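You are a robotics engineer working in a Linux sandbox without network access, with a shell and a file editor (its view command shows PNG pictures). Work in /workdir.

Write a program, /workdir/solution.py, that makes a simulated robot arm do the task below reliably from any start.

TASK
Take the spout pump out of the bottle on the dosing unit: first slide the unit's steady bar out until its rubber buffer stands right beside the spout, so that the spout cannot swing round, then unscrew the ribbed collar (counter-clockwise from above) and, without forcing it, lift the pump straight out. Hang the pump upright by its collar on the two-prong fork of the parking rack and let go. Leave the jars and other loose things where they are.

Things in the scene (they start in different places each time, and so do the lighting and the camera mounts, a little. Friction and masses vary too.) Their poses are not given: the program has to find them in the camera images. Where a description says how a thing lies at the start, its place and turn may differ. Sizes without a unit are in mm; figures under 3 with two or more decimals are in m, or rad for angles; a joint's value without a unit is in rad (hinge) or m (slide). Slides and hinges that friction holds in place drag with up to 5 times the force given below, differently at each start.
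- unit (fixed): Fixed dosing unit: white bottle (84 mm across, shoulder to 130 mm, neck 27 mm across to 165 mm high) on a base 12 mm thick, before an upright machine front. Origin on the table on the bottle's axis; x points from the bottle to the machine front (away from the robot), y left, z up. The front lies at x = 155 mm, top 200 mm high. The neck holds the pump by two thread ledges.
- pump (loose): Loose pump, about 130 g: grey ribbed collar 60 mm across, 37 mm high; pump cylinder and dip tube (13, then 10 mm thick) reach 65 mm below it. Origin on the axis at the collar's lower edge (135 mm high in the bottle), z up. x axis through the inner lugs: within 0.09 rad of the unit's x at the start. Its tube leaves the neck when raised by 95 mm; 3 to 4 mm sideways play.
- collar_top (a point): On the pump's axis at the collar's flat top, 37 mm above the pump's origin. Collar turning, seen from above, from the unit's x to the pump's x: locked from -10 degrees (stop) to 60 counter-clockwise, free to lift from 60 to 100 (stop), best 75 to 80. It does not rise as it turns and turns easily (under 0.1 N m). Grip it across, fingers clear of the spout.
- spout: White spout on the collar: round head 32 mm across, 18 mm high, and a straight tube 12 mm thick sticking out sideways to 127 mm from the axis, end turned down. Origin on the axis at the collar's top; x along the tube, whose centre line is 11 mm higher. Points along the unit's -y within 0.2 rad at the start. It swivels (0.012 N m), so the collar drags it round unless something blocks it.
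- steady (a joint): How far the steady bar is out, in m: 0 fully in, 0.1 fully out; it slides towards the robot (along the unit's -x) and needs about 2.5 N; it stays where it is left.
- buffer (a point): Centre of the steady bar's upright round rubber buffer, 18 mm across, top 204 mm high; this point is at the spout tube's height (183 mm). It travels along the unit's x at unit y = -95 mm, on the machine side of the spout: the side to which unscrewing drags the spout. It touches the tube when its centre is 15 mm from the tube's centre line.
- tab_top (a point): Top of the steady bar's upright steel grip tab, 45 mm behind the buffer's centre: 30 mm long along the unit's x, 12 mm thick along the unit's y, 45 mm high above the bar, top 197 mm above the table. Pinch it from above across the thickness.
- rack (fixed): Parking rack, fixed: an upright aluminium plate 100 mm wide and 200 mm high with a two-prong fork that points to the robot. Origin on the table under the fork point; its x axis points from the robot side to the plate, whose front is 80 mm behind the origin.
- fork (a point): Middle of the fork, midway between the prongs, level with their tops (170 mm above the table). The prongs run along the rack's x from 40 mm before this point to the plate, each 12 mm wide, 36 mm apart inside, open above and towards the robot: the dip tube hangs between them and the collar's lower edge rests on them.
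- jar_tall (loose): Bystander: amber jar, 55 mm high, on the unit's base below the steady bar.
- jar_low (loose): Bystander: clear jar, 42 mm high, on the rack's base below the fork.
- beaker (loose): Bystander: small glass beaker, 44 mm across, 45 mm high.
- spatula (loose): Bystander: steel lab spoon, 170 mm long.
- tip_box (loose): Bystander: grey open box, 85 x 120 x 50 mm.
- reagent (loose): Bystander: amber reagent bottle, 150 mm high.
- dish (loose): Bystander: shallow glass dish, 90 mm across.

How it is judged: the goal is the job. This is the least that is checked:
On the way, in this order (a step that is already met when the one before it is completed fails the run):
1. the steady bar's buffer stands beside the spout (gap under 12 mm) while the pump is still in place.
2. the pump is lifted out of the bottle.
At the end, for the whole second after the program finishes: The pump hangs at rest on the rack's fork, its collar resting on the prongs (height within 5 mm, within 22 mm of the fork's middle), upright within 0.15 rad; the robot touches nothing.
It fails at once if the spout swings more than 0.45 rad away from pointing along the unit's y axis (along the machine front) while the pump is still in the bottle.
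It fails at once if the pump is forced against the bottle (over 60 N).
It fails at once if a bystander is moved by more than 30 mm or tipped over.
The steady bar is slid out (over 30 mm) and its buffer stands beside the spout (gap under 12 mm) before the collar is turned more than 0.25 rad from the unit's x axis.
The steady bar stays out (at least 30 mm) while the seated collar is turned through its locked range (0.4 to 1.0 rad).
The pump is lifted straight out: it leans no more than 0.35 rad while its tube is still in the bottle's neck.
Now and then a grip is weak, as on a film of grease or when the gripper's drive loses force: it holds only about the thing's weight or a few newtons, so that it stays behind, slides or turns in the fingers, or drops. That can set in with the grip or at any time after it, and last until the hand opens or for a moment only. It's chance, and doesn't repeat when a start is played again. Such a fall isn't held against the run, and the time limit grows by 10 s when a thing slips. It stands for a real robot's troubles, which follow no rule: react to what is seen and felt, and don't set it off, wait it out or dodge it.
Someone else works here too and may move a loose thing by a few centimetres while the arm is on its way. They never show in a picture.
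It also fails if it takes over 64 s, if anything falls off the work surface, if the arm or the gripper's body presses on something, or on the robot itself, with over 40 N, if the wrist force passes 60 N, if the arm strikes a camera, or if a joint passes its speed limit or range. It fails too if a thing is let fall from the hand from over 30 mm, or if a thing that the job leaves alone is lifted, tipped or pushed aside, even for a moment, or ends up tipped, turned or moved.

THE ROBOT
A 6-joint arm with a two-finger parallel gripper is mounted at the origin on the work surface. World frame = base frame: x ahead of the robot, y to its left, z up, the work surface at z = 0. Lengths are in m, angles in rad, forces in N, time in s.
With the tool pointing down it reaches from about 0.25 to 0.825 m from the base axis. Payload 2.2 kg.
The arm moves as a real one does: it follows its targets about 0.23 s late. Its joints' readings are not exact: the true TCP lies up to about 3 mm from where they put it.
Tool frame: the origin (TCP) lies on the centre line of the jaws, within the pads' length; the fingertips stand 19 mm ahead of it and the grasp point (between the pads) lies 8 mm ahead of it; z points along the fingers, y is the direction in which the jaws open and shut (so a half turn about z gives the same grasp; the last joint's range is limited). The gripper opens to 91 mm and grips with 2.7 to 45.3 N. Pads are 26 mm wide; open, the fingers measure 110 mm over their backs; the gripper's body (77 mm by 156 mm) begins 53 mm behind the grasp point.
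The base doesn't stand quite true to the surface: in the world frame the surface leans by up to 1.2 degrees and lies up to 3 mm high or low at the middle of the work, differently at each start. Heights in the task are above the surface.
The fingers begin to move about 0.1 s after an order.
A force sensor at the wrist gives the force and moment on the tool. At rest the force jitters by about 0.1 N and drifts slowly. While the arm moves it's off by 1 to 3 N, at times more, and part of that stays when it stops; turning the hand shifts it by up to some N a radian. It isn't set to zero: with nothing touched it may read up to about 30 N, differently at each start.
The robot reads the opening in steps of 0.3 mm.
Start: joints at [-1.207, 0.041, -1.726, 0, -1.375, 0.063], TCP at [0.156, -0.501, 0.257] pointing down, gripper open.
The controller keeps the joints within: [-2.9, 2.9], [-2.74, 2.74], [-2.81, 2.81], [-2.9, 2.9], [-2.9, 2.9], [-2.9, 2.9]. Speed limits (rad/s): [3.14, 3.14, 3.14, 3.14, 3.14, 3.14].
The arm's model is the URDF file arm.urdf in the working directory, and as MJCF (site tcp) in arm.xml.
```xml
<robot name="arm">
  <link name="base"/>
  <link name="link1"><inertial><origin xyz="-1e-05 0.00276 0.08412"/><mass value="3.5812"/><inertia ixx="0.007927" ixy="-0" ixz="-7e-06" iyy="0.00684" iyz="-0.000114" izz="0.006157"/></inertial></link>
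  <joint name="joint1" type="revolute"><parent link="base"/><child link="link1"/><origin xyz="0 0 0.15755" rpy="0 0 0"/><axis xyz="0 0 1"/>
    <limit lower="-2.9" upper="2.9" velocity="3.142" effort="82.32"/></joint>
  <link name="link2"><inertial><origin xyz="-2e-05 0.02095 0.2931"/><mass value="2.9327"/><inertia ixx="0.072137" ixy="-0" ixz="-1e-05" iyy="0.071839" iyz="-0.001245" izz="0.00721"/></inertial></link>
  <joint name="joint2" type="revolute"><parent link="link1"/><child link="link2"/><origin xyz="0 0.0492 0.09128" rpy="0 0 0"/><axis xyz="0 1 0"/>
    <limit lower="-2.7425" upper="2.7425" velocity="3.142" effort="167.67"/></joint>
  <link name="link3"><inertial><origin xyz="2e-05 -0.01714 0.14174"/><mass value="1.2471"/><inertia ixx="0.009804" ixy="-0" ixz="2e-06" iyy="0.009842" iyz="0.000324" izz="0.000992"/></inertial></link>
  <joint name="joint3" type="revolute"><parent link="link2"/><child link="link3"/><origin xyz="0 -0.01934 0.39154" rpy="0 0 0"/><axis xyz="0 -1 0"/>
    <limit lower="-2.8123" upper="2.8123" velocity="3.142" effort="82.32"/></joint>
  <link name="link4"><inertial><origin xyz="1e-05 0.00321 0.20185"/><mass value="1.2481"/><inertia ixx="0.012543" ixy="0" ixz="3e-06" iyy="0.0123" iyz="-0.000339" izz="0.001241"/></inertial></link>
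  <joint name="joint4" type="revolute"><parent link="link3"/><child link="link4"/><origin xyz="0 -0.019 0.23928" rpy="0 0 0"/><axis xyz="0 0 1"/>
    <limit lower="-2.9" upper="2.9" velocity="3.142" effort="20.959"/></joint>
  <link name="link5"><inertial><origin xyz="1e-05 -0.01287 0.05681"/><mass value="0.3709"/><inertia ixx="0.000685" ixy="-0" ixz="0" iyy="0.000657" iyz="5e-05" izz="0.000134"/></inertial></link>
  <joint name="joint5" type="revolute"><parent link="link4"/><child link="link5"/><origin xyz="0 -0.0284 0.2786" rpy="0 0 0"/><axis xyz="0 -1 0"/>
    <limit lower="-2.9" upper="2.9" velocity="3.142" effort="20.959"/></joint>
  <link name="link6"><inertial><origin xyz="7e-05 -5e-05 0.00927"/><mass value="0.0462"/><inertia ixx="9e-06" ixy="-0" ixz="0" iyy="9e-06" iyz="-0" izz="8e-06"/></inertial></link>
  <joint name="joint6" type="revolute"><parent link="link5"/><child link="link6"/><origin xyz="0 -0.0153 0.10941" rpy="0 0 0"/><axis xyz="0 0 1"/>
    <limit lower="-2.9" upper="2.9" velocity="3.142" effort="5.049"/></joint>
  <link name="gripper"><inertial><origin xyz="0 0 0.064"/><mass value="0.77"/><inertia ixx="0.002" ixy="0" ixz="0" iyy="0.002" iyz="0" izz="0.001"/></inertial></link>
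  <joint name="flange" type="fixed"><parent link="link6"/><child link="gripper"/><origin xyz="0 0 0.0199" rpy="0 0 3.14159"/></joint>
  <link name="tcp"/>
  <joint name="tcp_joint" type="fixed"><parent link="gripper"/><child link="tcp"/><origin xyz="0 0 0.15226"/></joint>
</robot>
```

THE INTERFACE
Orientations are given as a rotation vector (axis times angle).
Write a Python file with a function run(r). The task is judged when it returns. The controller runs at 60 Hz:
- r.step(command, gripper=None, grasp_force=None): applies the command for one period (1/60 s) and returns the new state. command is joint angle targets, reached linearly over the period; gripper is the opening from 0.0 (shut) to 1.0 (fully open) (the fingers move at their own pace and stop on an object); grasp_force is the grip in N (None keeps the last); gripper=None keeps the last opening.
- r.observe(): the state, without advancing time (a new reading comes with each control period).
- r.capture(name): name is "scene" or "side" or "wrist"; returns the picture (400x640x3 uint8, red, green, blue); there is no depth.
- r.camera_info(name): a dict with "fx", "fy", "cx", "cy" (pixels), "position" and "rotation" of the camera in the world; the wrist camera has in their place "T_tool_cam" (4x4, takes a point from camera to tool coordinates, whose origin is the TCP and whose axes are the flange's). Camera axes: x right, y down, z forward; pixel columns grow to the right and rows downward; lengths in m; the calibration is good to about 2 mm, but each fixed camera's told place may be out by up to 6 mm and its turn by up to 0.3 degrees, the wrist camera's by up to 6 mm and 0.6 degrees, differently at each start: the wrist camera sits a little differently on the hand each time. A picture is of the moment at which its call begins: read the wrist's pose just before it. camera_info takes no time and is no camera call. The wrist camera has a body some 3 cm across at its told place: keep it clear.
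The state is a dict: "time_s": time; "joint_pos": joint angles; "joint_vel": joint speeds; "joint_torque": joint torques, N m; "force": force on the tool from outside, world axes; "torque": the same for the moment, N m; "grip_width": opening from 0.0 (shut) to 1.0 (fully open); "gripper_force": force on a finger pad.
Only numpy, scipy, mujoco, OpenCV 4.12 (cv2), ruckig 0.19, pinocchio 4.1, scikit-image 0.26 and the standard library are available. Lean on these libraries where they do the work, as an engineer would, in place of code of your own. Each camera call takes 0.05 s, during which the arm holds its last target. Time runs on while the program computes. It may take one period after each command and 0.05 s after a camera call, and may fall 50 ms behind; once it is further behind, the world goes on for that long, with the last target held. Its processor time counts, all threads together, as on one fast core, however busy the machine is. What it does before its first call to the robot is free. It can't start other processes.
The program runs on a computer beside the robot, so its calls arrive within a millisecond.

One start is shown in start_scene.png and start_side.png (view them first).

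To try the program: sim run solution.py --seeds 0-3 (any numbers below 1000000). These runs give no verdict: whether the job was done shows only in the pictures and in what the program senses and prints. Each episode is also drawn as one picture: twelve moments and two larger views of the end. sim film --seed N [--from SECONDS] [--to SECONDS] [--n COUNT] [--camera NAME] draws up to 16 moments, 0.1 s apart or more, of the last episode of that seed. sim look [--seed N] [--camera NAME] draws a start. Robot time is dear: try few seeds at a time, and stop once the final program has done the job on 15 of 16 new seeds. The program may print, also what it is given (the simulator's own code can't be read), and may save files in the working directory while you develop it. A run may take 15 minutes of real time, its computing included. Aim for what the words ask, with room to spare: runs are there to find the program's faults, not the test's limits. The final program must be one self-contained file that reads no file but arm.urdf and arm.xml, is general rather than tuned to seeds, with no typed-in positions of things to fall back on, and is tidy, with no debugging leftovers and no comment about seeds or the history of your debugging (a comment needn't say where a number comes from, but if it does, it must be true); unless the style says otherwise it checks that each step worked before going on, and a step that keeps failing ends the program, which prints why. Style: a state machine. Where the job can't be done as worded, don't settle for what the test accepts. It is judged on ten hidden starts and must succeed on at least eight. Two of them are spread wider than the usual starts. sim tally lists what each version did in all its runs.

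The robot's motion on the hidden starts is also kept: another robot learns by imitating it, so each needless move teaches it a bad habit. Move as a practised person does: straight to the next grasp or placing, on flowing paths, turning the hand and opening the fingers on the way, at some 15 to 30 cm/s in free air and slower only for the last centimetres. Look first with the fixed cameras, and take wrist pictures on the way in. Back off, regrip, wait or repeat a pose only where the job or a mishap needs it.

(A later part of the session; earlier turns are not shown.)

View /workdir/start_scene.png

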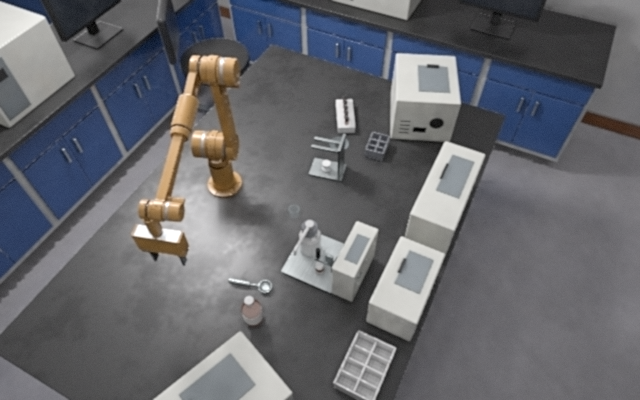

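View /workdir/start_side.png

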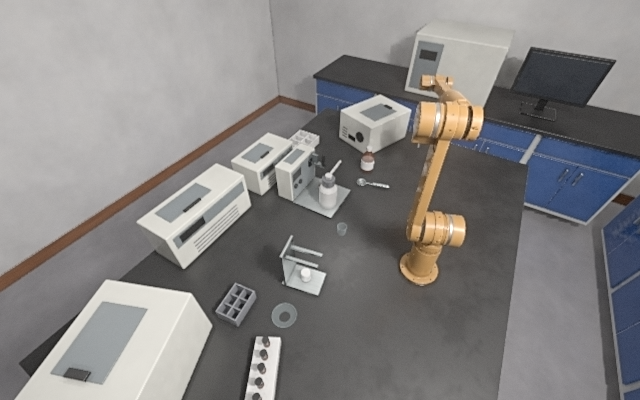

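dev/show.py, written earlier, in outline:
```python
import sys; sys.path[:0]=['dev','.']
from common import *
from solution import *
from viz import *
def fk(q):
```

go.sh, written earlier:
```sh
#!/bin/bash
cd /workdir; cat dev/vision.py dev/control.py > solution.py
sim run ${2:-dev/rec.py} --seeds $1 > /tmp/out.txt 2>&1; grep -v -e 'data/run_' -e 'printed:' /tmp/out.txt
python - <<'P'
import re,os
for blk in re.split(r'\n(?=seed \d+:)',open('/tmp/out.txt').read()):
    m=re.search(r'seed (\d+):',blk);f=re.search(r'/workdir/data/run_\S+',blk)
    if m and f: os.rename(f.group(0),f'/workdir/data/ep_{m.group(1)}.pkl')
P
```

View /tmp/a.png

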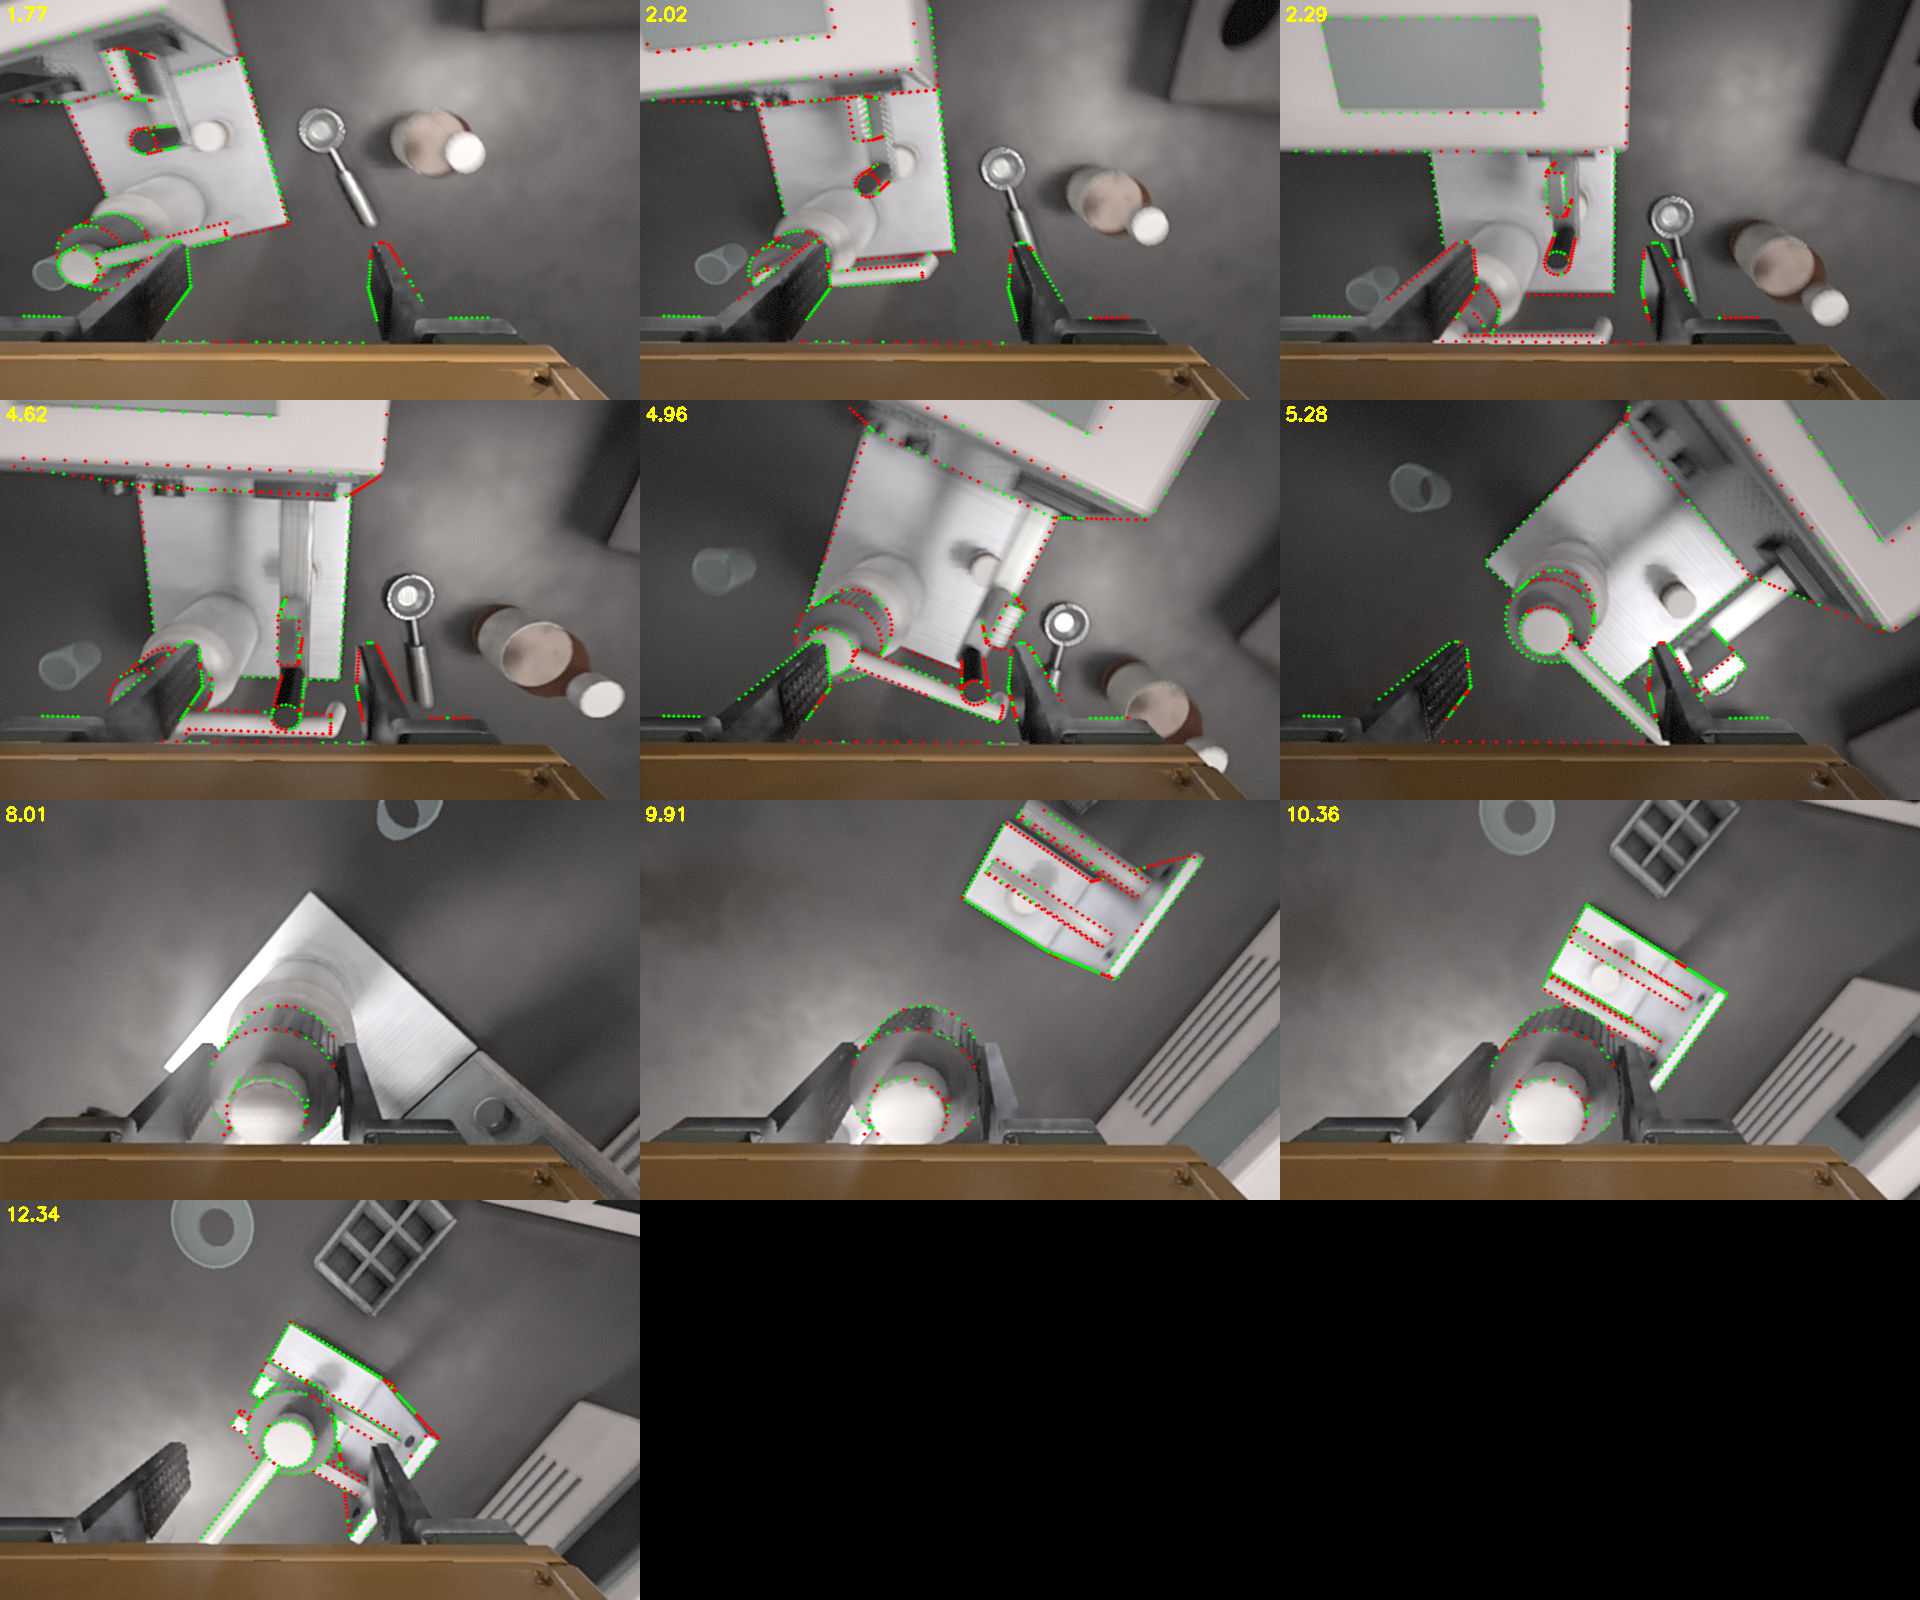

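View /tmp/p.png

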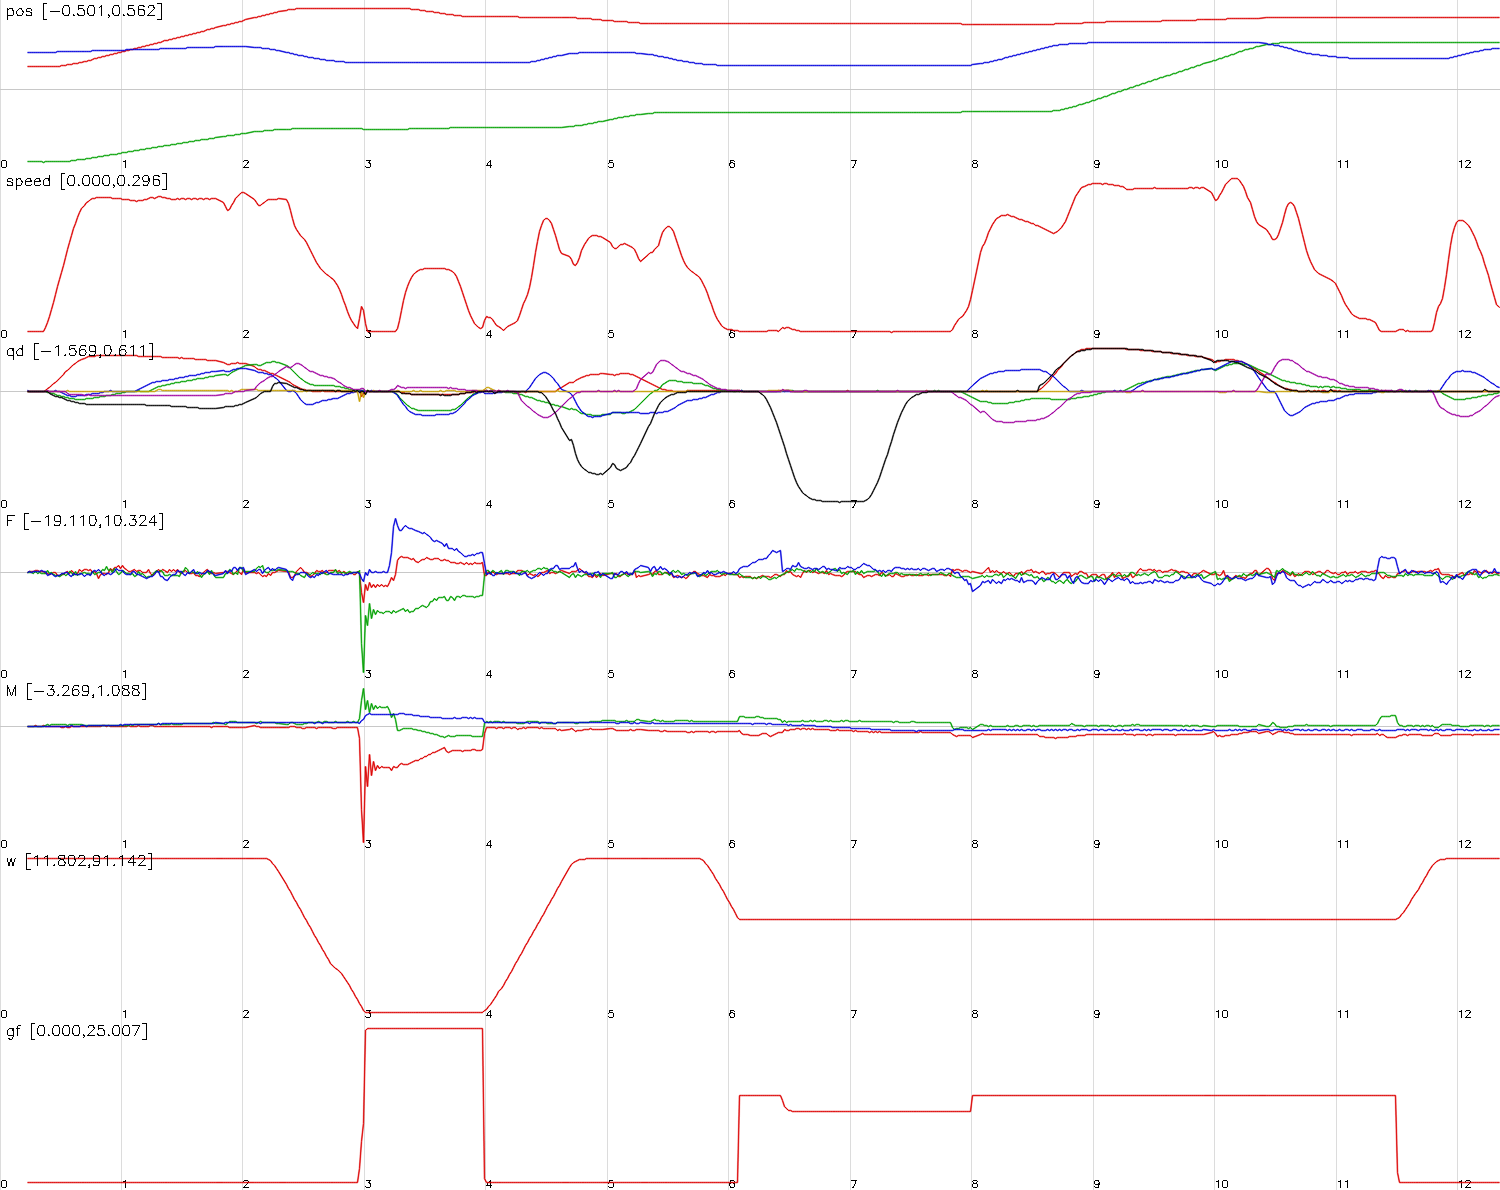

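```bash
cd /workdir; dev/go.sh 20-21; cat > dev/t_delay.py <<'E'
import sys; sys.path[:0]=['dev','.']
from show import *
for seed in sys.argv[1:]:
  log,pics,ups=pickle.load(open(f'data/ep_{seed}.pkl','rb'))
  for tau in (-.03,-.02,-.01,0,.01,.02,.03):
    S=Scene(Solids(),np.eye(4),(0,0,0),(0,0,0));S.local,S.parent,S.cov=dict(ups[3]['pre'][0]),dict(ups[3]['pre'][1]),ups[3]['pre'][2].copy();R=[]
    for k,u in enumerate(ups[3:9]):
        q=pics[u['i']];st=q['state'];P=Picture(q['img'],q['info'],fk(st['joint_pos']+tau*st['joint_vel']),u['opening'])
        if k==3: S.local['bar']=u['pre'][0]['bar'];S.loosen('bar',(8,0,0),0)
        f=S.update(P,['unit','pump','bar']);R.append([f[n] or 0 for n in('unit','pump','bar')])
    print(seed,tau,np.round(R,2).T.ravel(),np.mean(R).round(3),S.local['unit'][:3,3]*1000)
E
python dev/t_delay.py 19 20 21
```

```text
seed 20: ran (14.49 s, 0.06 s of it while the program computed)
  peaks (forces smoothed over 0.04 s; joint_speed as a share of its limit): {'wrist_N': 10.79, 'joint_speed': 0.57}
      0.0 s  survey
      0.2 s  reach_tab
      3.0 s  slide_bar
      4.1 s  reach_collar
    gap 0.001804944958336066
      6.9 s  unscrew
      8.3 s  carry
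    touched True [0.00020116 0.00083889 0.16905483]
     12.2 s  release
    {'rack': 0.7314870953559875, 'pump': 0.6892650723457336} [[-3.47620244e-03 -5.40017492e-03  9.99979377e-01]
     [-6.51199252e-04  5.37285685e-04  1.69262495e-01]]
    The pump hangs on the fork.
seed 21: ran (13.65 s, 0.08 s of it while the program computed)
  peaks (forces smoothed over 0.04 s; joint_speed as a share of its limit): {'wrist_N': 12.09, 'joint_speed': 0.5}
      0.0 s  survey
      0.2 s  reach_tab
      3.9 s  slide_bar
      4.8 s  reach_collar
    gap 0.006868530792782837
      6.9 s  unscrew
      8.3 s  carry
    touched True [2.60345026e-04 5.47109042e-05 1.68384327e-01]
     11.3 s  release
    {'rack': 0.755591869354248, 'pump': 0.7399471998214722} [[-4.86878605e-03 -4.00496668e-03  9.99980127e-01]
     [ 2.78753669e-04  2.54333227e-04  1.68957325e-01]]
    The pump hangs on the fork.
seed 20 drawn, picture: /workdir/pics/film_31_20.png
seed 21 drawn, picture: /workdir/pics/film_31_21.png
2 run
19 -0.03 [0.56 0.5  0.31 0.14 0.3  0.54 0.56 0.31 0.2  0.15 0.18 0.53 0.38 0.22 0.48 0.57 0.24 0.23] 0.355 [ 452.395  -156.3935   -0.5155]
19 -0.02 [0.62 0.5  0.43 0.31 0.33 0.67 0.56 0.4  0.59 0.44 0.4  0.48 0.38 0.24 0.35 0.35 0.32 0.23] 0.422 [ 452.5684 -155.1978   -0.3357]
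19 -0.01 [0.59 0.46 0.51 0.51 0.35 0.65 0.57 0.4  0.61 0.32 0.53 0.64 0.34 0.27 0.25 0.44 0.36 0.47] 0.459 [ 453.2896 -155.6544    0.0676]
19 0 [0.58 0.46 0.59 0.48 0.33 0.58 0.59 0.47 0.12 0.11 0.43 0.65 0.4  0.29 0.27 0.44 0.24 0.67] 0.428 [ 453.2682 -155.6487    0.0436]
19 0.01 [0.54 0.5  0.52 0.25 0.29 0.48 0.59 0.47 0.   0.13 0.14 0.54 0.44 0.26 0.25 0.47 0.24 0.23] 0.355 [ 453.6087 -155.1951   -0.493 ]
19 0.02 [0.53 0.49 0.34 0.22 0.14 0.44 0.61 0.45 0.   0.16 0.13 0.16 0.4  0.28 0.29 0.35 0.19 0.16] 0.297 [ 455.5002 -153.9283   -0.6165]
19 0.03 [0.52 0.49 0.1  0.18 0.17 0.45 0.63 0.38 0.   0.06 0.11 0.14 0.41 0.28 0.09 0.29 0.35 0.1 ] 0.265 [ 455.7828 -151.4837   -0.1374]
20 -0.03 [0.72 0.65 0.28 0.24 0.16 0.22 0.8  0.56 0.   0.28 0.14 0.17 0.72 0.61 0.53 0.41 0.4  0.39] 0.404 [ 422.9515 -307.6262    5.694 ]
20 -0.02 [0.76 0.65 0.48 0.32 0.22 0.39 0.8  0.61 0.   0.24 0.16 0.15 0.66 0.69 0.57 0.41 0.45 0.41] 0.442 [ 425.1816 -307.893     4.8049]
20 -0.01 [0.76 0.68 0.53 0.38 0.24 0.45 0.72 0.34 0.   0.43 0.54 0.48 0.67 0.64 0.46 0.66 0.31 0.43] 0.485 [ 425.9152 -306.2062    3.2972]
20 0 [0.77 0.67 0.85 0.75 0.78 0.95 0.78 0.74 0.   0.63 0.69 0.52 0.7  0.64 0.62 0.57 0.68 0.59] 0.663 [ 427.7368 -305.6929    5.2285]
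20 0.01 [0.73 0.69 0.82 0.35 0.39 0.56 0.76 0.56 0.   0.2  0.52 0.58 0.59 0.64 0.46 0.71 0.64 0.39] 0.533 [ 427.982  -304.6796    3.8614]
20 0.02 [0.63 0.69 0.68 0.23 0.28 0.43 0.79 0.63 0.   0.19 0.52 0.24 0.55 0.64 0.26 0.63 0.59 0.22] 0.456 [ 429.0035 -302.9484    3.3567]
20 0.03 [0.54 0.66 0.57 0.22 0.32 0.33 0.8  0.71 0.   0.22 0.48 0.25 0.55 0.65 0.19 0.58 0.51 0.2 ] 0.433 [ 428.8776 -301.9554    3.561 ]
21 -0.03 [0.68 0.64 0.29 0.38 0.29 0.44 0.77 0.2  0.2  0.34 0.12 0.19 0.58 0.31 0.26 0.34 0.15 0.1 ] 0.35 [528.8703  75.1048  -0.7769]
21 -0.02 [0.69 0.84 0.57 0.28 0.36 0.53 0.8  0.63 0.23 0.18 0.15 0.16 0.59 0.64 0.4  0.54 0.49 0.49] 0.476 [528.4186  76.8647  -0.1103]
21 -0.01 [0.7  0.85 0.79 0.48 0.39 0.68 0.82 0.68 0.86 0.19 0.19 0.74 0.59 0.65 0.56 0.59 0.57 0.34] 0.593 [531.6729  78.4601  -0.1178]
21 0 [0.69 0.79 0.83 0.61 0.65 0.8  0.8  0.7  0.   0.65 0.8  0.76 0.62 0.77 0.6  0.56 0.53 0.65] 0.655 [532.6379  78.7937  -0.4276]
21 0.01 [0.67 0.78 0.75 0.48 0.39 0.78 0.79 0.79 0.   0.11 0.26 0.79 0.63 0.64 0.46 0.52 0.34 0.3 ] 0.528 [532.7344  79.1657  -0.7431]
21 0.02 [0.67 0.76 0.51 0.24 0.33 0.58 0.77 0.62 0.   0.17 0.16 0.61 0.64 0.55 0.29 0.38 0.36 0.36] 0.445 [533.5609  80.6038  -0.7996]
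21 0.03 [0.64 0.59 0.29 0.21 0.31 0.5  0.76 0.54 0.   0.25 0.13 0.25 0.64 0.53 0.17 0.17 0.4  0.2 ] 0.366 [534.3261  83.0081  -0.6899]
```

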